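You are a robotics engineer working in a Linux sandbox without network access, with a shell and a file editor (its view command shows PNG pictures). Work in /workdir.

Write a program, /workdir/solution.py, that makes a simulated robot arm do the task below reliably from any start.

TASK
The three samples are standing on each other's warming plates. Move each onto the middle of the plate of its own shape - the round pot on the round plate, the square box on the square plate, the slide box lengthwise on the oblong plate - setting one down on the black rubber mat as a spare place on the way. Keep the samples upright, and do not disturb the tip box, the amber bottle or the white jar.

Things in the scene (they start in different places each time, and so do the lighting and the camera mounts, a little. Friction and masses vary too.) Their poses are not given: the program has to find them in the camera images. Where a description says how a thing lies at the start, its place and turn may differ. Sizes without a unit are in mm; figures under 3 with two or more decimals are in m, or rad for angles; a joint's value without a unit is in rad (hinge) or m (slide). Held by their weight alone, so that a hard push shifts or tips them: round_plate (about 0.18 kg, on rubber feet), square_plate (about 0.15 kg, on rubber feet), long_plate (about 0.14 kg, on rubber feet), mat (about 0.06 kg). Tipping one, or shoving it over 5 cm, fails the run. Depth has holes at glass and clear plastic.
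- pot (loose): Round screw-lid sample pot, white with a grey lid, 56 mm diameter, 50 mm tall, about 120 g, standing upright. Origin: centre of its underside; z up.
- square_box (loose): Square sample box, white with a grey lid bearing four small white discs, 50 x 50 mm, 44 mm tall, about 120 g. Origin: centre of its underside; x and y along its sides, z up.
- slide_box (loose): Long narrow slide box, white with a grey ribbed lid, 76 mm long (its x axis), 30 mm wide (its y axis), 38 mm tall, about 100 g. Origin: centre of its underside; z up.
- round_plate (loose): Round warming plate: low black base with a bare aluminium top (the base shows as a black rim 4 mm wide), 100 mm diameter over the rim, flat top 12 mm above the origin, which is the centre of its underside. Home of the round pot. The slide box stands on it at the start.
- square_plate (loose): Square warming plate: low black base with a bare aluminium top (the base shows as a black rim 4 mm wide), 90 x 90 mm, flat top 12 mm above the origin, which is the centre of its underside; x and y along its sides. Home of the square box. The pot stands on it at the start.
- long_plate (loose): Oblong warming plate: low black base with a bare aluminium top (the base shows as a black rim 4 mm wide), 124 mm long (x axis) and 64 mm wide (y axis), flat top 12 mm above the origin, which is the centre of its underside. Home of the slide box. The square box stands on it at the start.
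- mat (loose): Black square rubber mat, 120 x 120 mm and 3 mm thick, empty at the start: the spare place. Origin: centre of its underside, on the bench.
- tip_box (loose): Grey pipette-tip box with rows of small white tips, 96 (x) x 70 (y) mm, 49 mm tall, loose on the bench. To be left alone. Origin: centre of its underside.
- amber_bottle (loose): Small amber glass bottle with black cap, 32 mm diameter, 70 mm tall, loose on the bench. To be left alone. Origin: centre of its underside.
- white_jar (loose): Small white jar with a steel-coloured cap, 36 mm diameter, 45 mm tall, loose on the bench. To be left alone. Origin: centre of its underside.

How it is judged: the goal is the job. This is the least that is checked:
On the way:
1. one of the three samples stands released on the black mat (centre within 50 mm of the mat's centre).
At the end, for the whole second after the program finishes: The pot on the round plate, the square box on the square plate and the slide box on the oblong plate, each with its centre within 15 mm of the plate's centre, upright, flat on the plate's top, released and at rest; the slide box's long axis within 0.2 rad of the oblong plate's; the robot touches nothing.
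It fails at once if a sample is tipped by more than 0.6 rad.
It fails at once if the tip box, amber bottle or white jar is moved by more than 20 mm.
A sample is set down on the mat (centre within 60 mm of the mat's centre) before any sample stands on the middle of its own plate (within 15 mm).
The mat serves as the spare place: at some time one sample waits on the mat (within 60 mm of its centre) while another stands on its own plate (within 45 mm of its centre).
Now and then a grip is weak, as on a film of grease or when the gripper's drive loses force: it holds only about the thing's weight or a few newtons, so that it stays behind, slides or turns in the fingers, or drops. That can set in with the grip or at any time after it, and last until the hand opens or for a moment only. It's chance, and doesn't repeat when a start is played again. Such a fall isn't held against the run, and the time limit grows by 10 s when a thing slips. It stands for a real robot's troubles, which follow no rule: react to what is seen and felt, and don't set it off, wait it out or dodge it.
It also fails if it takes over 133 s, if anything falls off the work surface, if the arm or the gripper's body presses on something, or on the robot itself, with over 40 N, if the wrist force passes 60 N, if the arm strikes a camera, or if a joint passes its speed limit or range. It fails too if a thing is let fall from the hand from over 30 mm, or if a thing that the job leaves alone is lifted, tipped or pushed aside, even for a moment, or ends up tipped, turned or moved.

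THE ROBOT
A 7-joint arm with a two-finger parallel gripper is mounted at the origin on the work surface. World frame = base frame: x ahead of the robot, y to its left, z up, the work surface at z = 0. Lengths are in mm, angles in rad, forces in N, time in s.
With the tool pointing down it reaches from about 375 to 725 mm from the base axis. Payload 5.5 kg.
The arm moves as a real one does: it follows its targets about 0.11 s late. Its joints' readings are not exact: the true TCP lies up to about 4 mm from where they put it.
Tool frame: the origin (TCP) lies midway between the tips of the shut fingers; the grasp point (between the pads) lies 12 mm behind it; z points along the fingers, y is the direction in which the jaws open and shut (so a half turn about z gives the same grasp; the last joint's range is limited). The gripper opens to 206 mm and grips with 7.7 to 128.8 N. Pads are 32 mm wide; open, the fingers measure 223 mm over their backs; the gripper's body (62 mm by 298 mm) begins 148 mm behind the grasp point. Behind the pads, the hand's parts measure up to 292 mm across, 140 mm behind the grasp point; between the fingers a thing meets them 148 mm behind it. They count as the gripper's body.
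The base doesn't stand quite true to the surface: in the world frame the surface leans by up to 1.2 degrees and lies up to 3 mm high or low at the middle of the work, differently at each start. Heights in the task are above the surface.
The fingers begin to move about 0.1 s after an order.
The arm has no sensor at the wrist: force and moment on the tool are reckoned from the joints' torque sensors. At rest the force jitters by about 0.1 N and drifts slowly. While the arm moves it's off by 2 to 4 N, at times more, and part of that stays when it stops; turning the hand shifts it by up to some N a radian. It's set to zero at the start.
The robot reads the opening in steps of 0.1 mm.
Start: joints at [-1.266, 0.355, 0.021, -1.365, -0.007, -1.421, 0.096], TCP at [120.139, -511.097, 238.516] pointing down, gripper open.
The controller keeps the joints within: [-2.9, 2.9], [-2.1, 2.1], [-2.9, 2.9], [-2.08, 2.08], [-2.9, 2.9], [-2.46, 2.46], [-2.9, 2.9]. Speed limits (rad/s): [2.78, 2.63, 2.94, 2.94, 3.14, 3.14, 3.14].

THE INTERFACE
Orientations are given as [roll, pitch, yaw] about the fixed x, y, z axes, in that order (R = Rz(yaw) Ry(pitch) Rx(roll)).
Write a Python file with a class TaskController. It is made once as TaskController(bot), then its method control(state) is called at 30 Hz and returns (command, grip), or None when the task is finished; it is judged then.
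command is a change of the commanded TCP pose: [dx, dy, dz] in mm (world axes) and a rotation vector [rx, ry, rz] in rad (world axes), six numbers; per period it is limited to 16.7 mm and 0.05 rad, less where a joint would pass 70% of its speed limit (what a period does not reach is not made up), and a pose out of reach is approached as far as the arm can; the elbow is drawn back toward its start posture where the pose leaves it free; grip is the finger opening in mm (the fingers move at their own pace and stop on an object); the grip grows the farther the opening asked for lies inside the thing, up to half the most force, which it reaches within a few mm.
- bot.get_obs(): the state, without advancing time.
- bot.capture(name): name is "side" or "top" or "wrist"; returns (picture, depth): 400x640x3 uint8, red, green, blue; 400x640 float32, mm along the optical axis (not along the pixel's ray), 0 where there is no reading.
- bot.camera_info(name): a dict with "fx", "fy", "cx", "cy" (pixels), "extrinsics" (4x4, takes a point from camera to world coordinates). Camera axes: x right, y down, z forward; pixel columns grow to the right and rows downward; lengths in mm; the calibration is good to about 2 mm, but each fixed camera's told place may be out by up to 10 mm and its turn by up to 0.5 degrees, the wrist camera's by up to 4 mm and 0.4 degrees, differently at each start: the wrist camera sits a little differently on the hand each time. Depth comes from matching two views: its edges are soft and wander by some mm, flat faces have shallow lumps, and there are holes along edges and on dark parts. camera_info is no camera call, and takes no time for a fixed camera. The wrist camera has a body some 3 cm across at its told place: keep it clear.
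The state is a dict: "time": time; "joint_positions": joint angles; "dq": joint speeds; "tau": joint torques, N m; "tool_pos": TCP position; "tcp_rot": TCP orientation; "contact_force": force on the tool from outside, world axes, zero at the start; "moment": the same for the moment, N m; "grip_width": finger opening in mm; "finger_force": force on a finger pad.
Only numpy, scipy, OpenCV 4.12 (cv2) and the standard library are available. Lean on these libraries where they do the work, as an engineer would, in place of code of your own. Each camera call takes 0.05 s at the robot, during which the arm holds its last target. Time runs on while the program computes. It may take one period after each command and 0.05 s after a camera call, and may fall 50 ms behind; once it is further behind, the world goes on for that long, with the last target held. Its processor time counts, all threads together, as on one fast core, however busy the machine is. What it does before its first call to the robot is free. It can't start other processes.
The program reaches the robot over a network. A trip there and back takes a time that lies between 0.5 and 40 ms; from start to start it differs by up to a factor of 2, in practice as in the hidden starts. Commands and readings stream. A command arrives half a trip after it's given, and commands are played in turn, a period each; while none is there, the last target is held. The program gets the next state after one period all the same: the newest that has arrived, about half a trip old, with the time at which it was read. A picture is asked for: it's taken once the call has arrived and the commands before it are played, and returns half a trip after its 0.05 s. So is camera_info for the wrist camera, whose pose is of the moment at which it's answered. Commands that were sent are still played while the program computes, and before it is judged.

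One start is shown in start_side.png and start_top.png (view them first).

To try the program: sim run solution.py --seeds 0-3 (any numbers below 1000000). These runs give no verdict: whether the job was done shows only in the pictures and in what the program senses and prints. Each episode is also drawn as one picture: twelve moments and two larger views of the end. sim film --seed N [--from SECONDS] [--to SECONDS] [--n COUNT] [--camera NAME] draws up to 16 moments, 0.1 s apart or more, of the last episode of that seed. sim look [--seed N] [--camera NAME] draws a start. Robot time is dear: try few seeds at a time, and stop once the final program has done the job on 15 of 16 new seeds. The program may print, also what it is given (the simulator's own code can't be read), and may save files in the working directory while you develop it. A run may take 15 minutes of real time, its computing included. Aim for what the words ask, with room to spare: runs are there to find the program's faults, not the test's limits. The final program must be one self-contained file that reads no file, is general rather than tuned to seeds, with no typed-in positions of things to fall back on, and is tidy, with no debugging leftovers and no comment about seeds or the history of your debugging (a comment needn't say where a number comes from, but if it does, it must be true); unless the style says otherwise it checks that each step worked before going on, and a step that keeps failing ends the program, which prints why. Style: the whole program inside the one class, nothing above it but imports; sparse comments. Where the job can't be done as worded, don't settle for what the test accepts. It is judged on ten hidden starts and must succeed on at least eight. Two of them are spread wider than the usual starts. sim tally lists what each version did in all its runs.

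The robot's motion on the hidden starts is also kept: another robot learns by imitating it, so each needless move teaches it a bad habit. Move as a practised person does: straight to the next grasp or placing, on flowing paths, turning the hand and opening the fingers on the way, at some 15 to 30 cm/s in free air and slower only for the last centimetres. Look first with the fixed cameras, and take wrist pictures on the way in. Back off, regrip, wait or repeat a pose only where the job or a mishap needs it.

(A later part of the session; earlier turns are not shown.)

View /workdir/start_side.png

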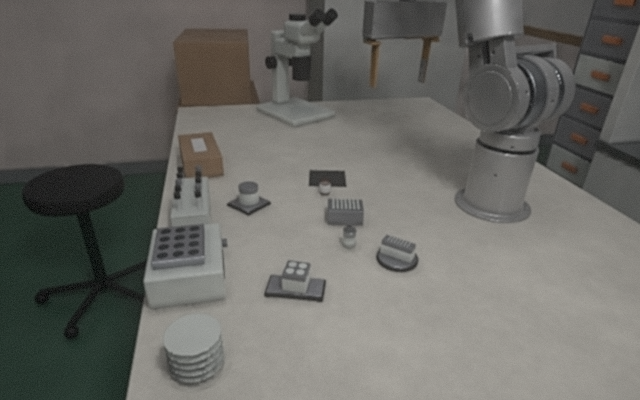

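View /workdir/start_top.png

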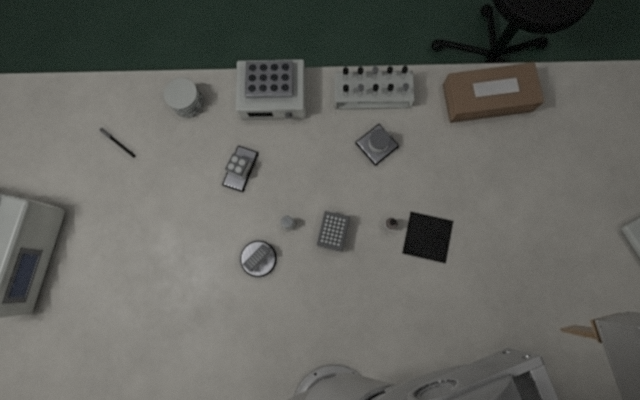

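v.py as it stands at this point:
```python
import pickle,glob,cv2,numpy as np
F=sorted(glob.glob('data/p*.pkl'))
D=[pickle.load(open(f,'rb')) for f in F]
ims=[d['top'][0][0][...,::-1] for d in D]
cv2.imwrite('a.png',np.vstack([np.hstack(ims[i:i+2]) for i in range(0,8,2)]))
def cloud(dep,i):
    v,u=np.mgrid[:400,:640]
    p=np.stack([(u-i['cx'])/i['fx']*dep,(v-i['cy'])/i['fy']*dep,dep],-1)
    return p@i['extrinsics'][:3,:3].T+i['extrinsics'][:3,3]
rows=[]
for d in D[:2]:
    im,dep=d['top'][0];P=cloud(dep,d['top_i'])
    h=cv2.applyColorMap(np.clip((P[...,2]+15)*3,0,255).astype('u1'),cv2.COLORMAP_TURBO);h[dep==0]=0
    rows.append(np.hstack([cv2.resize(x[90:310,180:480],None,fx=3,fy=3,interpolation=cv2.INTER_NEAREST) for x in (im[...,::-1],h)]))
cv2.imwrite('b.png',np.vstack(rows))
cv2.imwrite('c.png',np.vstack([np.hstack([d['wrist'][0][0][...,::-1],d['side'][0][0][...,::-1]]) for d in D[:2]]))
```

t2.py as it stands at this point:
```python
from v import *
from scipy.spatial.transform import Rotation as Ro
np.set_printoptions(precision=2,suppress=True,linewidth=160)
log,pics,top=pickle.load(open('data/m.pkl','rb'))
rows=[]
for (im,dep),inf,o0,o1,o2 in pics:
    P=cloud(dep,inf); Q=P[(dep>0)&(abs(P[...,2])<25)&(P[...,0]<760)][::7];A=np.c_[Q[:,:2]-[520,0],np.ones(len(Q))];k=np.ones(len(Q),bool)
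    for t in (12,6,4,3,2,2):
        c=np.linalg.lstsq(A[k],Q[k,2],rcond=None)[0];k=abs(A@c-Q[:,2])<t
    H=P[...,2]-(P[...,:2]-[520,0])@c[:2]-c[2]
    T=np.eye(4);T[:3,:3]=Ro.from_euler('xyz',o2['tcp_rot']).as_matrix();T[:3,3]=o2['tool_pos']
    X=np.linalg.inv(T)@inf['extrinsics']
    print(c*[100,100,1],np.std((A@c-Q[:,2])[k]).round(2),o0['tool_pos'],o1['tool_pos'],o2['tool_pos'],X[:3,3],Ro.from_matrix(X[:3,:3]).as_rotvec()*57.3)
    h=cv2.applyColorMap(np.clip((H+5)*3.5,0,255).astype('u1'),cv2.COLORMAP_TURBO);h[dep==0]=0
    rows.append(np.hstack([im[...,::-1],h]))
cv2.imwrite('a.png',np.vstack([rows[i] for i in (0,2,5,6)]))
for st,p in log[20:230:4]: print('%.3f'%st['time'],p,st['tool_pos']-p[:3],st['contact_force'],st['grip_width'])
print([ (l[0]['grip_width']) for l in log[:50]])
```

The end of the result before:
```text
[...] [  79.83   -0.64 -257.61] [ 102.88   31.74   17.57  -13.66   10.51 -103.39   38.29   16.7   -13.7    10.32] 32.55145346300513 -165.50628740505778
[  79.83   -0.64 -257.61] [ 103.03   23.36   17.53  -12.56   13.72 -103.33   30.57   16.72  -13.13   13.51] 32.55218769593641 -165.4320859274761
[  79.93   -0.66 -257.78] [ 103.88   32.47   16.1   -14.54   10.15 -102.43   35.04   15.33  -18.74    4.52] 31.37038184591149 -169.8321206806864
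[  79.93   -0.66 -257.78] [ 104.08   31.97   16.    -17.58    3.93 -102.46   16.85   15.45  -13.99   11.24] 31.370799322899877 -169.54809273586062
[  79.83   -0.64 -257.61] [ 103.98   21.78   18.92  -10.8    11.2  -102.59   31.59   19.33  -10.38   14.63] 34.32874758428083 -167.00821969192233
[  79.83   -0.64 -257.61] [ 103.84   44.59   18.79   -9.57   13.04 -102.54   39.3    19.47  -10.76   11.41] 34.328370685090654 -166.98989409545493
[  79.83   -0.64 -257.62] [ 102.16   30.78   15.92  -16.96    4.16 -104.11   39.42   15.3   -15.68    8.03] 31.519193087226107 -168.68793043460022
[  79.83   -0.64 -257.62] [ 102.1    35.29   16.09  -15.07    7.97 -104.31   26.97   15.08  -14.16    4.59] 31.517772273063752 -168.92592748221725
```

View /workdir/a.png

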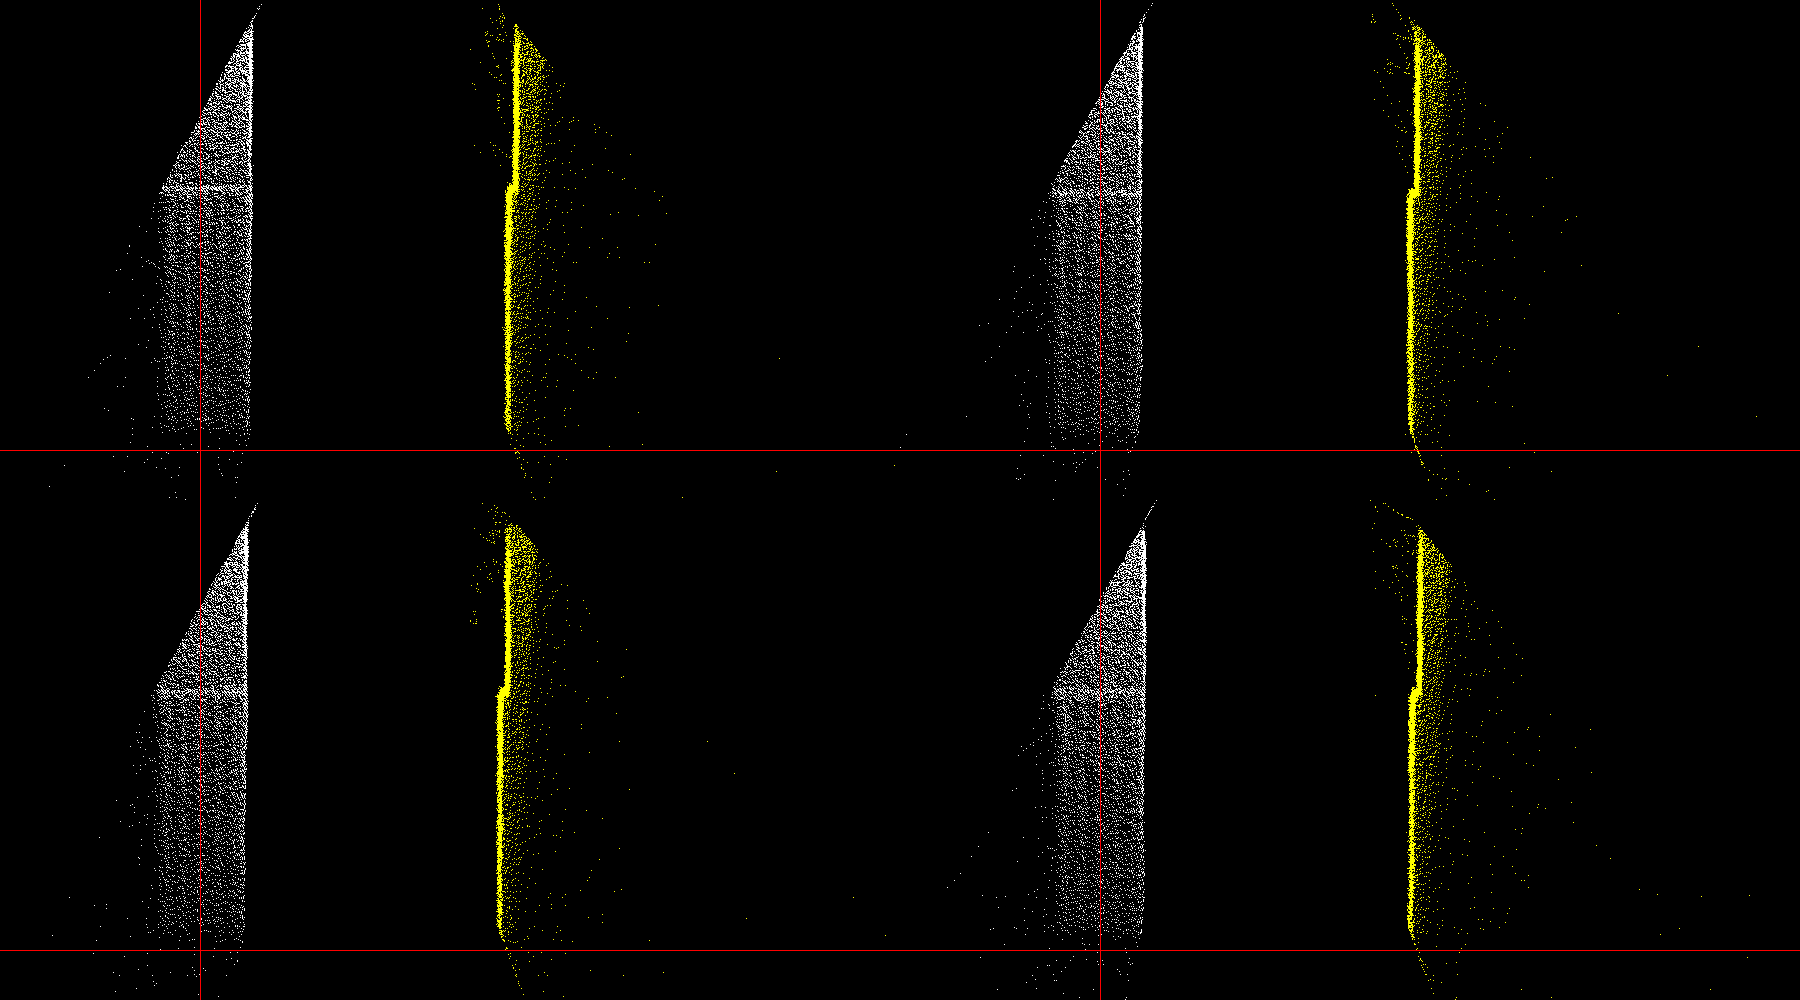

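```bash
cd /workdir; cat > solution.py <<'E'
from collections import deque
from itertools import product
from types import SimpleNamespace

import cv2
import numpy as np
from scipy.interpolate import make_interp_spline
from scipy.optimize import least_squares
from scipy.spatial import cKDTree
from scipy.spatial.transform import Rotation


class TaskController:
    """Moves three samples to their own warming plates, using the mat as the spare place.

    Hand poses are [x, y, z, yaw, pitch]. Motion is a sum of overlapping smooth strokes.
    """

    class Failure(Exception):
        """The job cannot go on."""

    class Mishap(Exception):
        """A step went wrong and can be tried again."""

    # Length, width, height.
    SIZE = {"pot": (56, 56, 50), "square_box": (50, 50, 44), "slide_box": (76, 30, 38),
            "round_plate": (100, 100, 12), "square_plate": (90, 90, 12),
            "long_plate": (124, 64, 12), "mat": (120, 120, 3)}
    ROUND = ("pot", "round_plate")
    HOME = {"pot": "round_plate", "square_box": "square_plate", "slide_box": "long_plate"}
    START = {"pot": "square_plate", "square_box": "long_plate", "slide_box": "round_plate"}
    PLATE_TOP = 12

    DT = 1 / 30
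    SPEED = 290
    LIFT_SPEED = 200
    TURN_SPEED = 1.3
    TOUCH_SPEED = 22
    RAMP = 0.35
    MIN_RADIUS = 380
    MAX_TWIST = 2.0
    LOOK_HEIGHT = 115
    SEARCH_HEIGHT = 230
    CLEARANCE = 22
    PAD_HALF_WIDTH = 16
    FINGER_THICKNESS = 12
    TIP_GAP = 9
    SQUEEZE = 1.5
    TRIES = 5

    def __init__(self, bot):
        self.bot = bot
        self.state = bot.get_obs()
        self.history = deque([self.state], maxlen=3)
        self.command = self.pose_of(self.state)
        self.goal = self.command.copy()
        self.velocity = np.zeros(5)
        self.strokes = []
        self.opening = self.state["grip_width"]
        self.things = {}
        self.registered = False
        self.script = self.run()

    def control(self, state):
        self.state = state
        self.remember(state)
        try:
            return next(self.script, None)
        except self.Failure as reason:
            print(f"Stopped: {reason}")
            return None

    # ---- The job ----

    def run(self):
        self.calibrate_wrist()
        self.survey()
        for name, place in self.choose_order():
            yield from self.transfer(name, place)
        for name, place in self.HOME.items():
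            yield from self.transfer(name, place)
        self.stroke([0, 0, self.bench_z(self.goal) + self.LOOK_HEIGHT - self.goal[2], 0, 0], 0.8)
        yield from self.play(self.time_left() + 0.2)
        print("Done: each sample stands on its own plate.")

    def choose_order(self):
        """Of the three ways round the cycle, take the shortest."""
        owner = {plate: name for name, plate in self.HOME.items()}
        plans = []
        for first in self.HOME:
            second = owner[self.START[first]]
            third = owner[self.START[second]]
            stops = [first, "mat", second, self.HOME[second], third, self.HOME[third], "mat", self.HOME[first]]
            route = np.array([self.goal[:2]] + [self.things[stop].xy for stop in stops])
            steps = [(first, "mat")] + [(name, self.HOME[name]) for name in (second, third, first)]
            plans.append((np.linalg.norm(np.diff(route, axis=0), axis=1).sum(), steps))
        return min(plans)[1]

    def transfer(self, name, place):
        tries, trouble = 0, None
        while not self.stands_on(name, place):
            if tries == self.TRIES:
                raise self.Failure(f"could not put the {name} on the {place}: {trouble}")
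            tries += 1
            try:
                grasp = yield from self.pick(name, place)
                yield from self.put(name, place, grasp)
                trouble = "it does not stand flat on the middle"
            except self.Mishap as mishap:
                trouble = mishap
                print(f"{self.state['time']:.1f} s, {name}: {mishap}")
                yield from self.recover(name)

    def stands_on(self, name, place):
        sample, support = self.things[name], self.things[place]
        rest_height = self.SIZE[place][2] + self.SIZE[name][2]
        askew = place == "long_plate" and abs(self.wrap(sample.yaw - support.yaw, np.pi)) > 0.1
        return (np.linalg.norm(sample.xy - support.xy) < (25 if place == "mat" else 7)
                and abs(sample.height - rest_height) < 4 and sample.tilt < 0.09 and not askew)

    def pick(self, name, place):
        grasp = self.choose_grasp(name, place)
        sample = self.things[name]
        yield from self.travel(sample.xy, grasp.yaw, self.LOOK_HEIGHT, opening=grasp.opening)

        view = self.look()
        planned_yaw = sample.yaw
        if not self.locate(view, name, 35):
            raise self.Mishap("not seen where it was expected")
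        if not self.registered:
            self.register(name, self.things[name].xy - sample.xy)
        sample = self.things[name]
        self.refit_plates(view, sample.xy, 40)
        if name not in self.ROUND:
            grasp.yaw += self.wrap(sample.yaw - planned_yaw, np.pi / 2)
        tip_height = max(sample.height - self.SIZE[name][2], self.PLATE_TOP - 3) + self.TIP_GAP
        target = np.r_[sample.xy, sample.bench + tip_height, grasp.yaw, 0]
        self.descend(target, sample.bench + sample.height + 5)
        yield from self.play(self.time_left(), self.bump_guard())
        yield from self.close(grasp)
        return grasp

    def close(self, grasp):
        self.opening = grasp.width - self.SQUEEZE
        for _ in range(30):
            yield self.step()
            width, force = self.state["grip_width"], self.state["finger_force"]
            if force > 12 and abs(width - grasp.width) < 4:
                grasp.width = width
                return
        raise self.Mishap("no firm grip")

    def put(self, name, place, grasp):
        support, height = self.things[place], self.SIZE[name][2]
        hold = self.hold_guard(grasp)
        yaw = grasp.place_yaw(grasp.yaw)
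        below = self.goal[2] - (self.things[name].bench + self.things[name].height - height)
        yield from self.travel(support.xy, yaw, 45 + below, carried=name, below=below, watch=hold)

        view = self.look()
        base, lean = self.in_hand(view, name)
        level = self.plane_z(view.plane, support.xy) + self.SIZE[place][2]
        turn = self.rotation([0, 0, 0, yaw, -lean])
        target = np.r_[np.r_[support.xy, level] - turn.apply(base), yaw, -lean]
        self.descend(target + [0, 0, 4, 0, 0], target[2] + 12)
        yield from self.lower(hold)

        self.things[name].xy = support.xy.copy()
        self.opening = grasp.width + grasp.place_margin
        yield from self.wait_for_fingers(grasp.width + 0.6 * grasp.place_margin)
        view = self.look()
        self.refit_plates(view, support.xy, 40)
        if not self.locate(view, name, 35):
            raise self.Mishap("not seen after setting it down")

    def lower(self, hold):
        """Finish the descent and creep on until the support is felt."""
        forces = deque([self.state["contact_force"][2]], maxlen=8)
        creep = 0
        while creep < 10:
            step = self.TOUCH_SPEED * self.DT
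            if self.time_left() < 0.12:
                self.stroke([0, 0, -step, 0, 0], self.DT)
                creep += step
            yield self.step()
            hold()
            force = self.state["contact_force"][2]
            if force - np.median(forces) > (4 if creep else 9):
                self.halt()
                return
            forces.append(force)

    def recover(self, name):
        """Let go, rise, and find the samples again."""
        yield from self.brake()
        self.opening = min(max(self.opening, self.state["grip_width"] + 24), 110)
        yield from self.wait_for_fingers(self.opening - 10)
        last = self.goal[:2].copy()
        outward = last / np.linalg.norm(last)
        yaw = self.goal[3]
        for shift in (0, -120 * outward, 120 * outward):
            spot = last + shift
            spot *= np.clip(np.linalg.norm(spot), self.MIN_RADIUS, 680) / np.linalg.norm(spot)
            self.stroke([0, 0, self.bench_z(spot) + self.SEARCH_HEIGHT - self.goal[2], 0, 0], 1.0)
            self.stroke(np.r_[spot, self.goal[2], yaw, 0] - self.goal, 1.0, 0.4)
            self.opening = 120
            yield from self.play(self.time_left())
            view = self.look()
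            for other in self.HOME:
                if other != name:
                    self.locate(view, other, 30)
            if self.locate(view, name, np.inf):
                self.refit_plates(view, self.things[name].xy, 150)
                return
        raise self.Failure(f"the {name} is nowhere to be seen standing upright")

    # ---- Grasp choice ----

    def choose_grasp(self, name, place):
        """Choose the hand's yaw at both ends: little turning, and room for the fingers."""
        sample, support = self.things[name], self.things[place]
        length, width, _ = self.SIZE[name]
        obstacles = self.obstacles(name)
        tree = cKDTree(obstacles[obstacles[:, 2] > self.PLATE_TOP + 5, :2])
        quarters = np.arange(-6, 7)
        any_turn = np.arange(-12, 13) * np.pi / 12

        def options(xy, yaws, span):
            for yaw, margin in product(yaws, (28, 14)):
                twist = abs(yaw - np.arctan2(xy[1], xy[0]))
                if twist < self.MAX_TWIST:
                    room = tree.query(self.finger_outline(xy, yaw, span + margin))[0].min()
                    yield 0.15 * max(0, 24 - room) + 0.15 * twist ** 2 + 1.2 * (margin < 28), yaw, margin

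        if name in self.ROUND:
            holds = [(yaw, width, 0) for yaw in self.goal[3] + any_turn]
        else:
            holds = [(sample.yaw + k * np.pi / 2, length if k % 2 else width, k % 2) for k in quarters]
        free = name in self.ROUND or place == "mat"
        period = np.pi / 2 if length == width else np.pi
        choices = []
        for hold_yaw, span, across in holds:
            picks = list(options(sample.xy, [hold_yaw], span))
            if not picks:
                continue
            ends = hold_yaw + any_turn if free else support.yaw + across * np.pi / 2 + quarters * period
            cost, yaw, margin = min(picks)
            end_cost, end_yaw, end_margin = min((c + abs(y - yaw), y, m) for c, y, m in options(support.xy, ends, span))
            cost += end_cost + abs(yaw - self.goal[3]) + 2.5 * (span > width)
            choices.append((cost, yaw, span, margin, end_yaw, end_margin))
        _, yaw, span, margin, end_yaw, end_margin = min(choices)
        return SimpleNamespace(
            yaw=yaw, width=span, opening=span + margin, place_margin=min(end_margin, 22),
            place_yaw=lambda now: end_yaw + now - yaw if free else end_yaw)

    def finger_outline(self, xy, yaw, opening):
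        along = np.linspace(-1, 1, 5) * self.PAD_HALF_WIDTH
        across = [side * (opening / 2 + t) for side in (-1, 1) for t in (0, self.FINGER_THICKNESS)]
        return xy + np.array(list(product(along, across))) @ self.turn_2d(yaw).T

    def obstacles(self, without=None):
        """Points [x, y, height] on everything that stands on the bench."""
        points = [self.clutter]
        for name in self.HOME:
            if name != without:
                sample = self.things[name]
                grid = np.array(list(product(*(np.linspace(-s / 2, s / 2, 9) for s in self.SIZE[name][:2]))))
                points.append(np.c_[sample.xy + grid @ self.turn_2d(sample.yaw).T, np.full(len(grid), sample.height)])
        return np.vstack(points)

    # ---- Motion ----

    def travel(self, xy, yaw, height, opening=None, carried=None, below=0, watch=None):
        """Rise and cross to above xy in one arc; returns as the crossing dies away."""
        start = self.goal.copy()
        delta = np.r_[xy - start[:2], 0, yaw - start[3], -start[4]]
        distance = np.linalg.norm(delta[:2])
        swing = np.arctan2(xy[1], xy[0]) - np.arctan2(start[1], start[0])
        duration = max(0.5 + distance / 400, max(distance / self.SPEED, abs(delta[3]) / self.TURN_SPEED,
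                                                 abs(delta[3] - swing) / 1.8) / (1 - self.RAMP))
        times = np.linspace(0, 1, 41)
        share = self.ease(times)[:, None]
        middle = (start[:2] + xy) / 2
        for bulge in range(0, 250, 10):
            bow = bulge * middle / np.linalg.norm(middle)
            path = start[:2] + share * delta[:2] + 4 * share * (1 - share) * bow
            radii = np.linalg.norm(path, axis=1)
            if radii.min() >= min(self.MIN_RADIUS, radii[0], radii[-1]) - 1:
                break
        duration *= 1 + (2 * bulge / max(distance, 1)) ** 2

        obstacles = self.obstacles(carried)
        near = cKDTree(obstacles[:, :2]).query_ball_point(path, 72)
        tops = np.array([obstacles[i, 2].max(initial=0) for i in near])
        needed = self.plane_z(self.bench, path) + tops + below + self.CLEARANCE
        cruise = max(needed.max(), self.bench_z(xy) + height)
        rise = cruise - start[2]
        if rise > 0:
            lift_time = self.vertical_time(rise)
            reached = np.interp((needed - 10 - start[2]) / rise, self.ease(times), times) * lift_time
            moved = np.linalg.norm(path - start[:2], axis=1) + 50 * abs(delta[3]) * share[:, 0] > 2
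            delay = np.max((reached - times * duration)[moved], initial=0.15)
            self.stroke([0, 0, rise, 0, 0], lift_time)
        else:
            delay = 0
            duration = max(duration, self.vertical_time(rise))
            delta[2] = rise
        self.stroke(delta, duration, delay, bow)
        yield from self.play(delay + 0.2, watch)
        if opening is not None:
            self.opening = opening
        yield from self.play(self.time_left() - 0.22, watch)

    def descend(self, target, aligned_z):
        """Blend a correction into the way down, so that it is complete at aligned_z."""
        shift = target - self.goal
        drop, shift[2] = shift[2], 0
        align_time = max(0.3, np.linalg.norm(shift[:2]) / 45, np.abs(shift[3:]).max() / 0.6)
        fall_time = 0.15 + self.vertical_time(drop)
        times = np.linspace(0, 1, 21)
        passing = np.interp((aligned_z - self.goal[2]) / drop, self.ease(times), times) * fall_time
        self.stroke(shift, align_time)
        self.stroke([0, 0, drop, 0, 0], fall_time, max(0, align_time - passing))

    def vertical_time(self, distance):
        return max(0.35 + abs(distance) / 250, abs(distance) / self.LIFT_SPEED / (1 - self.RAMP))

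    def ease(self, u):
        """Share of a stroke done at share u of its time; the speed has cosine ramps."""
        def ramp(t):
            t = np.maximum(t, 0)
            inside = np.minimum(t, self.RAMP)
            return (inside - self.RAMP / np.pi * np.sin(np.pi * inside / self.RAMP)) / 2 + t - inside
        u = np.clip(u, 0, 1)
        return (ramp(u) - ramp(u - 1 + self.RAMP)) / (1 - self.RAMP)

    def stroke(self, delta, duration, delay=0, bow=(0, 0)):
        self.goal = self.goal + delta
        self.strokes.append(SimpleNamespace(delta=np.array(delta, float), duration=duration, age=-delay,
                                            bow=np.r_[bow, 0, 0, 0]))

    def time_left(self):
        return max((s.duration - s.age for s in self.strokes), default=0)

    def step(self):
        pose = self.goal.copy()
        for s in self.strokes:
            s.age += self.DT
            done = self.ease(s.age / s.duration)
            pose += (done - 1) * s.delta + 4 * done * (1 - done) * s.bow
        self.strokes = [s for s in self.strokes if s.age < s.duration]
        turn = (self.rotation(pose) * self.rotation(self.command).inv()).as_rotvec()
        self.velocity, self.command = pose - self.command, pose
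        return np.r_[self.velocity[:3], turn], float(self.opening)

    def play(self, seconds, watch=None):
        for _ in range(round(seconds / self.DT)):
            yield self.step()
            if watch:
                watch()

    def halt(self):
        """Stop at the present height, taking back what the arm has yet to follow."""
        self.strokes, self.goal = [], self.command.copy()
        self.velocity = np.zeros(5)
        self.stroke([0, 0, self.state["tool_pos"][2] - self.command[2], 0, 0], self.DT)

    def brake(self):
        if self.velocity.any():
            self.strokes, self.goal = [], self.command.copy()
            for velocity in np.linspace(self.velocity, 0, 6)[1:]:
                self.goal = self.goal + velocity
                yield self.step()

    def wait_for_fingers(self, width):
        for _ in range(45):
            yield self.step()
            if self.state["grip_width"] >= width:
                return
        raise self.Failure("the fingers do not open")

    def bump_guard(self):
        rest = self.state["contact_force"][2]

        def check():
            if self.state["contact_force"][2] - rest > 14:
                self.halt()
                raise self.Mishap("the fingers met something on the way down")
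        return check

    def hold_guard(self, grasp):
        def check():
            if self.state["finger_force"] < 6:
                self.opening = grasp.width - 8
            if self.state["grip_width"] < grasp.width - 4:
                raise self.Mishap("slipped out of the fingers")
        return check

    # ---- Seeing ----

    def calibrate_wrist(self):
        """Find the camera's place on the hand, corrected by where it sees the fingers."""
        _, depth = self.bot.capture("wrist")
        self.lens = self.bot.camera_info("wrist")
        self.mount = np.linalg.inv(self.frame(self.pose_of(self.bot.get_obs()))) @ self.lens["extrinsics"]
        points = self.rays(self.lens, self.mount, 1) * depth[..., None] + self.mount[:3, 3]
        points = points[(depth > 0) & (points[..., 2] > -50) & (points[..., 2] < -10)]
        errors = []
        for side in (-1, 1):
            finger = points[np.abs(side * points[:, 1] - self.opening / 2) < 15]
            if len(finger) < 200:
                raise self.Failure("the wrist camera does not see the fingers")
            pad = finger[np.abs(finger[:, 0]) < 9]
            errors.append([np.percentile(finger[:, 0], 95) - self.PAD_HALF_WIDTH, np.median(pad[:, 1])])
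        self.mount[:2, 3] -= np.mean(errors, axis=0)

    def survey(self):
        """Find everything with the top camera."""
        for _ in range(3):
            lens = self.bot.camera_info("top")
            view = self.make_view(*self.bot.capture("top"), lens, lens["extrinsics"], 1)
            found = {name: self.best_lid(view.lids, name, self.PLATE_TOP, self.PLATE_TOP) for name in self.HOME}
            found["mat"] = self.find_mat(view)
            for name, plate in self.START.items():
                found[plate] = found[name] and self.fit_plate(view, plate, found[name].xy, np.arange(12) * np.pi / 12)
            missing = [name for name, thing in found.items() if thing is None]
            if not missing:
                break
        else:
            raise self.Failure(f"the top camera does not show: {', '.join(missing)}")
        self.things, self.bench = found, view.plane
        arm = cv2.dilate(np.uint8(view.height > 170), np.ones((11, 11), np.uint8)) > 0
        points = np.dstack([view.points[..., :2], view.height])[(view.height > 18) & view.in_reach & ~arm]
        for name in self.HOME:
            points = points[self.outside(name, points[:, :2], found[name].xy, found[name].yaw) > 10]
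        self.clutter = points

    def register(self, seen, shift):
        """Carry the top camera's findings over into the arm's own frame."""
        for name, thing in self.things.items():
            if name != seen:
                thing.xy = thing.xy + shift
        self.clutter[:, :2] += shift
        self.bench[2] += self.things[seen].bench - self.bench_z(self.things[seen].xy)
        self.registered = True

    def look(self):
        """Take a wrist picture; the hand's pose is interpolated to the moment of exposure."""
        picture, depth = self.bot.capture("wrist")
        after = self.bot.get_obs()
        self.remember(after)
        times = [s["time"] for s in self.history]
        track = make_interp_spline(times, [self.pose_of(s) for s in self.history], k=len(times) - 1)
        hand = self.frame(track(after["time"] - 0.05))
        view = self.make_view(picture, depth, self.lens, hand @ self.mount, 2)
        view.hand = hand
        return view

    def remember(self, state):
        if state["time"] > self.history[-1]["time"] + 0.02:
            self.history.append(state)

    def rays(self, lens, camera, stride):
        u = (np.arange(0, 640, stride, dtype=np.float32) - lens["cx"]) / lens["fx"]
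        v = (np.arange(0, 400, stride, dtype=np.float32) - lens["cy"]) / lens["fy"]
        return cv2.transform(np.dstack([*np.meshgrid(u, v), np.ones((len(v), len(u)))]).astype(np.float32),
                             camera[:3, :3])

    def make_view(self, picture, depth, lens, camera, stride):
        depth = np.where(depth > 0, depth, cv2.medianBlur(depth, 3))[::stride, ::stride]
        rays, eye = self.rays(lens, camera, stride), camera[:3, 3].astype(np.float32)
        points = rays * depth[..., None] + eye
        radius = np.hypot(points[..., 0], points[..., 1])
        in_reach = (depth > 0) & (radius > 250) & (radius < 850)
        low = points[::3, ::3][(in_reach & (np.abs(points[..., 2]) < 40))[::3, ::3]]
        if len(low) < 200:
            raise self.Failure("the bench is not in view")
        plane = self.fit_plane(low, (25, 10, 5, 3, 2.5, 2))
        height = np.where(depth > 0, points[..., 2] - self.plane_z(plane, points), np.nan)
        view = SimpleNamespace(picture=picture[::stride, ::stride], rays=rays, eye=eye, points=points,
                               plane=plane, height=height, in_reach=in_reach)
        view.lids = self.find_lids(view)
        return view

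    def fit_plane(self, points, tolerances):
        design = np.c_[points[:, :2], np.ones(len(points))]
        plane = np.array([0, 0, np.median(points[:, 2])])
        for tolerance in tolerances:
            near = np.abs(design @ plane - points[:, 2]) < tolerance
            plane = np.linalg.lstsq(design[near], points[near, 2], rcond=None)[0]
        return plane

    def find_lids(self, view):
        """Measure every raised face that looks upward."""
        smooth = cv2.GaussianBlur(view.points, (3, 3), 0)
        normals = np.cross(cv2.Sobel(smooth, -1, 0, 1), cv2.Sobel(smooth, -1, 1, 0))
        upward = normals[..., 2] ** 2 > 0.55 * (normals ** 2).sum(axis=2)
        faces = np.uint8(upward & view.in_reach & (view.height > 24) & (view.height < 200))
        count, labels, stats, _ = cv2.connectedComponentsWithStats(faces, connectivity=4)
        lids = []
        for i in range(1, count):
            x, y, w, h, area = stats[i]
            if not 50 < area < 4000:
                continue
            window = np.s_[max(y - 5, 0):y + h + 5, max(x - 5, 0):x + w + 5]
            points, core = view.points[window], labels[window] == i
            plane = self.fit_plane(points[core], (40, 5, 3))
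            face = cv2.dilate(np.uint8(core), np.ones((7, 7), np.uint8)) > 0
            face &= np.abs(points[..., 2] - self.plane_z(plane, points)) < 4
            face = cv2.morphologyEx(np.uint8(face), cv2.MORPH_OPEN, np.ones((3, 3), np.uint8)) > 0
            if face.sum() < 50:
                continue
            lid = self.outline(points[face][:, :2])
            lid.centre = np.r_[lid.xy, self.plane_z(plane, lid.xy)]
            lid.normal = np.r_[-plane[:2], 1] / np.linalg.norm(np.r_[plane[:2], 1])
            lid.tilt = np.arctan(np.linalg.norm(plane[:2] - view.plane[:2]))
            lid.bench = self.plane_z(view.plane, lid.xy)
            lid.height = lid.centre[2] - lid.bench
            lids.append(lid)
        return lids

    def outline(self, points):
        points = np.ascontiguousarray(points, np.float32)
        centre, (a, b), angle = cv2.minAreaRect(points)
        return SimpleNamespace(xy=np.array(centre), yaw=self.wrap(np.radians(angle + 90 * (a < b)), np.pi),
                               length=max(a, b), width=min(a, b), radius=cv2.minEnclosingCircle(points)[1])

    def best_lid(self, lids, name, lowest, highest):
        """The face most like this sample's lid, with its underside between the two heights."""
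        length, width, height = self.SIZE[name]
        radius = length / 2 if name in self.ROUND else np.hypot(length, width) / 2

        def misfit(lid):
            base = lid.height - height
            return (abs(lid.length - length) + abs(lid.width - width) + 2 * abs(lid.radius - radius)
                    + 3 * abs(base - np.clip(base, lowest, highest)))
        best = min(lids, key=misfit, default=None)
        return best if best and misfit(best) < 24 else None

    def locate(self, view, name, within):
        others = [self.things[other].xy for other in self.HOME if other != name]
        lids = [lid for lid in view.lids if np.linalg.norm(lid.xy - self.things[name].xy) < within
                and all(np.linalg.norm(lid.xy - xy) > 25 for xy in others)]
        lid = self.best_lid(lids, name, 0, self.PLATE_TOP + 4)
        if lid:
            lid.xy = lid.xy - (lid.tilt > 0.09) * lid.normal[:2] * self.SIZE[name][2] / 2
            self.things[name] = lid
        return lid is not None

    def in_hand(self, view, name):
        """The held sample's underside in the tool frame, and its lean between the pads."""
        turn, tip = view.hand[:3, :3], view.hand[:3, 3]
        lids = [lid for lid in view.lids if np.linalg.norm(lid.xy - tip[:2]) < 35 and lid.centre[2] > tip[2] - 5]
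        lid = self.best_lid(lids, name, 0, np.inf)
        if lid is None:
            raise self.Mishap("not seen between the fingers")
        centre, normal = (lid.centre - tip) @ turn, lid.normal @ turn
        lean = np.arctan2(normal[0], -normal[2])
        base = centre - self.SIZE[name][2] * np.array([np.sin(lean), 0, -np.cos(lean)])
        return base * [1, 0, 1], lean if abs(lean) > 0.05 else 0

    def find_mat(self, view):
        grey = cv2.cvtColor(view.picture, cv2.COLOR_RGB2GRAY)
        dark = (grey < 0.5 * np.median(grey[np.abs(view.height) < 3])) & ~(np.abs(view.height) > 12)
        count, labels = cv2.connectedComponents(cv2.morphologyEx(np.uint8(dark), cv2.MORPH_OPEN, np.ones((7, 7), np.uint8)))
        spots = self.on_level(view, self.SIZE["mat"][2])
        patches = [self.outline(spots[labels == i]) for i in range(1, count)]

        def misfit(patch):
            return abs(patch.length - self.SIZE["mat"][0]) + abs(patch.width - self.SIZE["mat"][1])
        best = min((p for p in patches if 250 < np.linalg.norm(p.xy) < 850), key=misfit, default=None)
        return best if best and misfit(best) < 40 else None

    def refit_plates(self, view, xy, within):
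        for name in self.HOME.values():
            plate = self.things[name]
            if np.linalg.norm(plate.xy - xy) < within:
                self.things[name] = self.fit_plate(view, name, plate.xy, [plate.yaw]) or plate

    def fit_plate(self, view, name, xy, yaws):
        """Fit the plate's outline to the pixels that nothing taller hides."""
        spots = self.on_level(view, self.PLATE_TOP)
        hidden = cv2.dilate(np.uint8(~(view.height < self.PLATE_TOP + 6)), np.ones((3, 3), np.uint8)) > 0
        use = ~hidden & (np.hypot(spots[..., 0] - xy[0], spots[..., 1] - xy[1]) < np.hypot(*self.SIZE[name][:2]) / 2 + 15)
        spots, raised = spots[use].astype(float), np.clip((view.height[use] - 3) / 7, 0, 1)
        if raised.sum() < 80:
            return None

        def residual(pose, softness):
            inside = 0.5 - 0.5 * np.tanh(self.outside(name, spots, pose[:2], pose[2]) / softness)
            return np.r_[inside - raised, (pose[:2] - xy) * 0.02]
        pose = min((np.r_[xy, yaw] for yaw in yaws), key=lambda p: np.square(residual(p, 4)).sum())
        for softness in (5, 2):
            near = np.abs(self.outside(name, spots, pose[:2], pose[2])) < 5 * softness
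            spots, raised = spots[near], raised[near]
            pose = least_squares(residual, pose, args=(softness,), x_scale=[1, 1, 0.02], ftol=1e-3, max_nfev=10).x
        if np.mean(np.abs(residual(pose, 2)) > 0.6) > 0.12:
            return None
        return SimpleNamespace(xy=pose[:2], yaw=pose[2])

    # ---- Geometry ----

    def outside(self, name, points, xy, yaw):
        """Signed distance of points from a thing's outline."""
        half = np.array(self.SIZE[name][:2]) / 2
        if name in self.ROUND:
            return np.linalg.norm(points - xy, axis=1) - half[0]
        excess = np.abs((points - xy) @ self.turn_2d(yaw)) - half
        return np.maximum(excess[:, 0], excess[:, 1])

    def on_level(self, view, height):
        """Where each pixel's ray meets the level at this height above the bench."""
        rate = view.rays[..., 2] - view.rays[..., 0] * view.plane[0] - view.rays[..., 1] * view.plane[1]
        reach = (self.plane_z(view.plane, view.eye) + height - view.eye[2]) / rate
        return view.eye[:2] + view.rays[..., :2] * reach[..., None]

    def bench_z(self, xy):
        return self.plane_z(self.bench, xy)

    def frame(self, pose):
        frame = np.eye(4)
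        frame[:3, :3], frame[:3, 3] = self.rotation(pose).as_matrix(), pose[:3]
        return frame

    @staticmethod
    def plane_z(plane, points):
        return plane[0] * points[..., 0] + plane[1] * points[..., 1] + plane[2]

    @staticmethod
    def pose_of(state):
        return np.r_[state["tool_pos"], state["tcp_rot"][2], state["tcp_rot"][1]]

    @staticmethod
    def rotation(pose):
        return Rotation.from_euler("xyz", [np.pi, pose[4], pose[3]])

    @staticmethod
    def turn_2d(angle):
        return np.array([[np.cos(angle), -np.sin(angle)], [np.sin(angle), np.cos(angle)]])

    @staticmethod
    def wrap(angle, period):
        return (angle + period / 2) % period - period / 2
E
cat > t4.py <<'E'
from v import *
import time
from solution import TaskController as TC
np.set_printoptions(precision=2,suppress=True,linewidth=160)
class Bot:
    def __init__(s,d): s.d=d;s.k=0
    def get_obs(s): return s.d['obs']
    def capture(s,n): return s.d[n][s.k]
    def camera_info(s,n): return s.d[n+'_i']
for d in D:
  for k in (0,1):
    b=Bot(d);b.k=k;c=TC(b);t=time.process_time();c.calibrate_wrist();c.survey();t=time.process_time()-t
    print('%.3f'%t,c.mount[:3,3],' '.join('%s(%.0f %.0f %.2f%s)'%(n[:8],*x.xy,x.yaw,' %.0fx%.0f r%.0f h%.0f'%(x.length,x.width,x.radius,x.height) if n in c.HOME else '') for n,x in c.things.items()),len(c.clutter))
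    t=time.process_time();c.choose_grasp('pot','round_plate');t=time.process_time()-t
print(t)
c=TC(Bot(D[3]));c.calibrate_wrist();c.survey()
log,pics,top=pickle.load(open('data/m.pkl','rb'))
for (im,dep),inf,o0,o1,o2 in pics:
    t=time.process_time();v=c.make_view(im,dep,inf,inf['extrinsics'],2);t1=time.process_time()
    print(t1-t,[(l.xy,round(l.length),round(l.width),round(l.height),round(l.tilt,2),round(l.yaw,2)) for l in v.lids])
    t1=time.process_time();print(c.fit_plate(v,'square_plate',c.things['square_plate'].xy,[c.things['square_plate'].yaw]),time.process_time()-t1)
E
OMP_NUM_THREADS=1 python3 t4.py | sed 's/np.float64//g'
```

```text
Traceback (most recent call last):
  File "/workdir/t4.py", line 12, in <module>
    b=Bot(d);b.k=k;c=TC(b);t=time.process_time();c.calibrate_wrist();c.survey();t=time.process_time()-t
                                                                     ~~~~~~~~^^
  File "/workdir/solution.py", line 430, in survey
    raise self.Failure(f"the top camera does not show: {', '.join(missing)}")
solution.TaskController.Failure: the top camera does not show: pot, square_box, square_plate, long_plate
```

```bash
cd /workdir; wc solution.py; cat > t5.py <<'E'
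exec(open('t4.py').read().split('for d in D')[0])
for d in D[:4]:
    c=TC(Bot(d));v=c.make_view(*d['top'][0],d['top_i'],d['top_i']['extrinsics'],1)
    for l in v.lids: print(l.xy,'%.0f %.0f r%.0f h%.0f t%.2f'%(l.length,l.width,l.radius,l.height,l.tilt))
    print()
E
python3 t5.py
```

```text
  643  3309 30239 solution.py
[833.03 149.1 ] 96 34 r49 h95 t0.01
[819.16 163.13] 183 72 r94 h75 t0.01
[838.28 -39.55] 38 38 r26 h53 t0.06
[ 833.03 -134.62] 172 37 r86 h52 t0.01
[621.77 128.23] 44 41 r27 h57 t0.07
[519.56 -12.88] 69 28 r37 h50 t0.04
[431.29 183.89] 46 43 r26 h62 t0.06
[ 409.4  -316.46] 92 65 r53 h45 t0.02
[ 398.46 -152.31] 28 16 r15 h45 t0.13

[836.44 142.58] 78 21 r39 h93 t0.27
[820.35 167.48] 182 63 r93 h75 t0.01
[613.21 -45.4 ] 47 44 r25 h63 t0.04
[472.38   9.7 ] 44 43 r26 h57 t0.01
[ 441.1  -162.19] 69 26 r35 h50 t0.05
[472.26 283.31] 88 65 r52 h45 t0.01

[828.7  180.35] 125 36 r63 h95 t0.06
[811.04 180.55] 184 74 r96 h75 t0.01
[836.34  -9.24] 48 17 r26 h52 t0.21
[825.76 -52.15] 52 36 r26 h53 t0.09
[830.45 -96.64] 52 46 r30 h53 t0.07
[ 825.97 -162.59] 104 41 r53 h52 t0.02
[ 776.02 -345.54] 49 34 r27 h68 t0.07
[597.79 -92.56] 86 64 r50 h46 t0.03
[624.97 207.45] 48 41 r29 h55 t0.06
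[536.77 405.  ] 67 26 r34 h50 t0.06
[486.7   59.09] 49 43 r26 h63 t0.06
[472.29 200.71] 28 25 r15 h45 t0.05

[838.68 138.72] 68 25 r35 h93 t0.07
[821.98 167.42] 186 63 r95 h75 t0.01
[ 838.62 -101.83] 150 39 r75 h52 t0.04
[681.21 111.55] 90 62 r50 h46 t0.03
[ 576.51 -279.84] 68 28 r34 h50 t0.06
[548.14 -82.78] 48 42 r25 h62 t0.03
[430.49 318.72] 47 45 r29 h56 t0.02
[ 419.12 -119.27] 29 28 r16 h45 t0.06
```

```bash
cd /workdir; python3 - <<'E'
s=open('solution.py').read()
s=s.replace("""            lid.centre = np.r_[lid.xy, self.plane_z(plane, lid.xy)]
""","""            lid.centre = np.r_[lid.xy, self.plane_z(plane, lid.xy)]
            # Soft depth edges eat about a pixel and a half of each side.
            eaten = 1.5 * np.linalg.norm(lid.centre - view.eye) / view.focal
            lid.length, lid.width, lid.radius = lid.length + 2 * eaten, lid.width + 2 * eaten, lid.radius + 1.4 * eaten
""").replace("plane=plane, height=height, in_reach=in_reach)",'focal=lens["fx"], plane=plane, height=height, in_reach=in_reach)')
open('solution.py','w').write(s)
E
OMP_NUM_THREADS=1 python3 t4.py | sed 's/np.float64//g'
```

```text
0.070 [  79.49   -0.23 -257.78] pot(431 184 -1.53 54x51 r31 h62) square_b(622 128 0.05 53x50 r33 h57) slide_bo(520 -13 1.53 77x36 r43 h50) mat(510 -183 1.50) square_p(434 184 2.81) long_pla(622 127 0.04) round_pl(521 -10 0.00) 4999
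0.062 [  79.63   -0.24 -257.78] pot(432 184 0.04 56x53 r32 h63) square_b(622 128 -1.50 50x50 r33 h57) slide_bo(521 -11 1.46 76x35 r41 h51) mat(510 -183 -0.06) square_p(434 185 2.81) long_pla(622 127 0.03) round_pl(522 -10 0.00) 4925
0.064 [  82.39   -1.2  -257.61] pot(613 -45 1.48 55x52 r31 h63) square_b(472 10 1.26 52x51 r31 h57) slide_bo(441 -162 0.66 77x34 r41 h50) mat(555 147 -1.46) square_p(612 -45 -0.02) long_pla(474 10 2.64) round_pl(444 -165 0.00) 3579
0.064 [  82.28   -1.17 -257.61] pot(613 -47 -0.12 57x46 r31 h64) square_b(474 11 -0.66 54x53 r34 h56) slide_bo(441 -162 0.78 74x34 r39 h50) mat(555 147 -1.46) square_p(612 -45 0.01) long_pla(474 10 2.64) round_pl(443 -166 0.00) 3530
0.066 [  81.32    2.47 -257.61] pot(487 59 -0.04 57x51 r31 h63) square_b(625 207 0.24 56x49 r35 h55) slide_bo(537 405 1.46 75x34 r40 h50) mat(513 -355 -0.40) square_p(486 56 1.38) long_pla(625 209 0.07) round_pl(534 409 0.00) 4428
0.068 [  81.43    2.54 -257.61] pot(485 59 1.54 56x55 r31 h62) square_b(625 207 0.01 52x50 r33 h54) slide_bo(538 401 1.51 66x31 r36 h51) mat(513 -355 -0.40) square_p(486 56 1.40) long_pla(626 209 0.07) round_pl(534 410 0.00) 4393
0.071 [  82.     -1.12 -257.8 ] pot(548 -83 -0.03 56x50 r30 h62) square_b(430 319 -0.64 55x53 r35 h56) slide_bo(577 -280 -0.20 76x36 r40 h50) mat(408 -366 1.15) square_p(546 -84 -0.10) long_pla(425 320 2.42) round_pl(576 -281 0.00) 3614
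0.072 [  81.98   -1.15 -257.8 ] pot(548 -84 -0.04 57x53 r31 h62) square_b(430 319 0.91 56x55 r35 h56) slide_bo(576 -282 -0.27 77x36 r41 h51) mat(408 -366 1.15) square_p(547 -84 -0.11) long_pla(426 319 2.43) round_pl(576 -282 0.00) 3602
0.070 [  78.58   -0.36 -257.61] pot(498 -33 0.08 55x51 r31 h62) square_b(468 112 -0.08 52x51 r33 h57) slide_bo(425 -178 -0.90 73x32 r38 h50) mat(556 239 1.22) square_p(499 -32 1.43) long_pla(462 115 -0.05) round_pl(422 -178 0.00) 4041
0.069 [  78.59   -0.47 -257.61] pot(498 -31 0.08 55x54 r31 h63) square_b(467 114 -0.05 54x52 r34 h57) slide_bo(424 -178 -0.97 82x33 r42 h51) mat(556 239 -0.35) square_p(500 -32 1.44) long_pla(463 116 -0.06) round_pl(423 -179 0.00) 4049
0.071 [  80.15   -1.39 -257.78] pot(526 -213 1.57 54x52 r31 h63) square_b(619 -89 0.52 58x55 r35 h56) slide_bo(526 118 1.14 77x36 r40 h51) mat(436 -11 -1.02) square_p(527 -212 0.36) long_pla(622 -90 0.48) round_pl(524 122 0.00) 4713
0.068 [  80.09   -1.44 -257.78] pot(524 -215 -0.65 55x52 r31 h62) square_b(618 -89 0.49 56x56 r35 h56) slide_bo(525 120 1.22 76x35 r40 h51) mat(436 -11 -1.02) square_p(527 -212 0.35) long_pla(623 -90 0.46) round_pl(524 122 0.00) 4667
0.069 [  76.6    -1.32 -257.61] pot(544 -323 0.77 57x53 r32 h62) square_b(409 338 1.00 56x50 r32 h57) slide_bo(655 188 -0.35 78x35 r41 h51) mat(628 -190 -1.20) square_p(541 -321 -0.08) long_pla(409 337 2.76) round_pl(657 190 0.00) 4025
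0.070 [  76.65   -1.3  -257.61] pot(544 -322 1.46 55x52 r32 h63) square_b(408 339 -0.53 55x55 r34 h56) slide_bo(657 188 -0.41 76x36 r40 h51) mat(629 -191 -1.20) square_p(541 -321 -0.10) long_pla(408 338 2.76) round_pl(658 191 0.00) 4007
0.070 [  80.07    0.38 -257.62] pot(431 17 0.11 55x52 r31 h63) square_b(580 -194 -0.33 58x52 r36 h56) slide_bo(503 225 -1.27 69x34 r37 h51) mat(667 189 0.18) square_p(431 19 0.06) long_pla(580 -196 2.86) round_pl(507 225 0.00) 4496
0.070 [  80.06    0.46 -257.62] pot(432 15 0.11 56x52 r31 h62) square_b(580 -194 -0.31 56x52 r33 h57) slide_bo(504 224 -1.25 77x34 r41 h51) mat(667 189 0.18) square_p(431 19 0.04) long_pla(581 -196 2.87) round_pl(507 226 0.00) 4437
0.01921959399999995
0.009853899999999971 [(array([662.81, 111.99]), 83, 72, 46, (0.01), (0.09)), (array([ 567.63, -282.28]), 78, 36, 51, (0.01), (-0.21)), (array([538.24, -82.72]), 57, 54, 63, (0.01), (-1.53)), (array([426.9 , 317.66]), 54, 47, 57, (0.0), (-1.06))]
namespace(xy=array([536.67, -82.53]), yaw=(-0.1124272667277082)) 0.005706144999999996
0.007729365000000099 [(array([664.99, 112.69]), 88, 72, 46, (0.01), (0.1)), (array([ 567.7, -282.5]), 77, 36, 51, (0.01), (-0.22)), (array([538.43, -82.12]), 56, 54, 63, (0.0), (-1.55)), (array([417.03, 321.11]), 57, 54, 57, (0.0), (-0.64))]
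namespace(xy=array([537.68, -82.23]), yaw=(-0.09512689652856568)) 0.005407874999999951
0.007018606000000149 [(array([669.1 , 114.41]), 98, 73, 46, (0.0), (0.09)), (array([ 567.71, -279.42]), 78, 35, 51, (0.02), (-0.18)), (array([535.9 , -82.52]), 55, 55, 63, (0.02), (1.56)), (array([416.37, 321.23]), 58, 56, 57, (0.0), (-0.61))]
namespace(xy=array([536.31, -81.3 ]), yaw=(-0.09884321112491133)) 0.004388972999999963
0.007008224999999868 [(array([668.18, 114.07]), 99, 73, 46, (0.0), (0.09)), (array([ 566.41, -280.59]), 78, 35, 51, (0.01), (-0.18)), (array([535.54, -81.22]), 56, 56, 63, (0.01), (-1.13)), (array([415.29, 321.47]), 56, 54, 57, (0.0), (-0.67))]
namespace(xy=array([535.2 , -81.72]), yaw=(-0.10105753448766386)) 0.005001603999999826
0.007774655000000408 [(array([651.84, 129.64]), 72, 71, 46, (0.01), (0.15)), (array([545.98, -73.  ]), 58, 55, 62, (0.0), (-1.36)), (array([399.51, 322.14]), 56, 53, 57, (0.01), (-0.6)), (array([ 572.74, -265.21]), 47, 32, 50, (0.02), (-0.12))]
namespace(xy=array([543.36, -71.72]), yaw=(-0.035906787032017856)) 0.005117813000000027
0.007782764999999969 [(array([795.62, 130.98]), 97, 34, 75, (0.04), (1.57)), (array([418.79, 316.7 ]), 54, 52, 57, (0.0), (-0.66)), (array([670.26, 110.48]), 98, 72, 46, (0.01), (0.08))]
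None 0.001429791000000069
0.007610995000000287 [(array([ 568.21, -280.36]), 77, 34, 51, (0.01), (-0.21)), (array([656.99,  86.72]), 101, 48, 45, (0.01), (-0.46)), (array([542.53, -84.03]), 56, 47, 63, (0.01), (1.25))]
namespace(xy=array([537.4 , -82.33]), yaw=(-0.11175106858585145)) 0.005242984000000117
```

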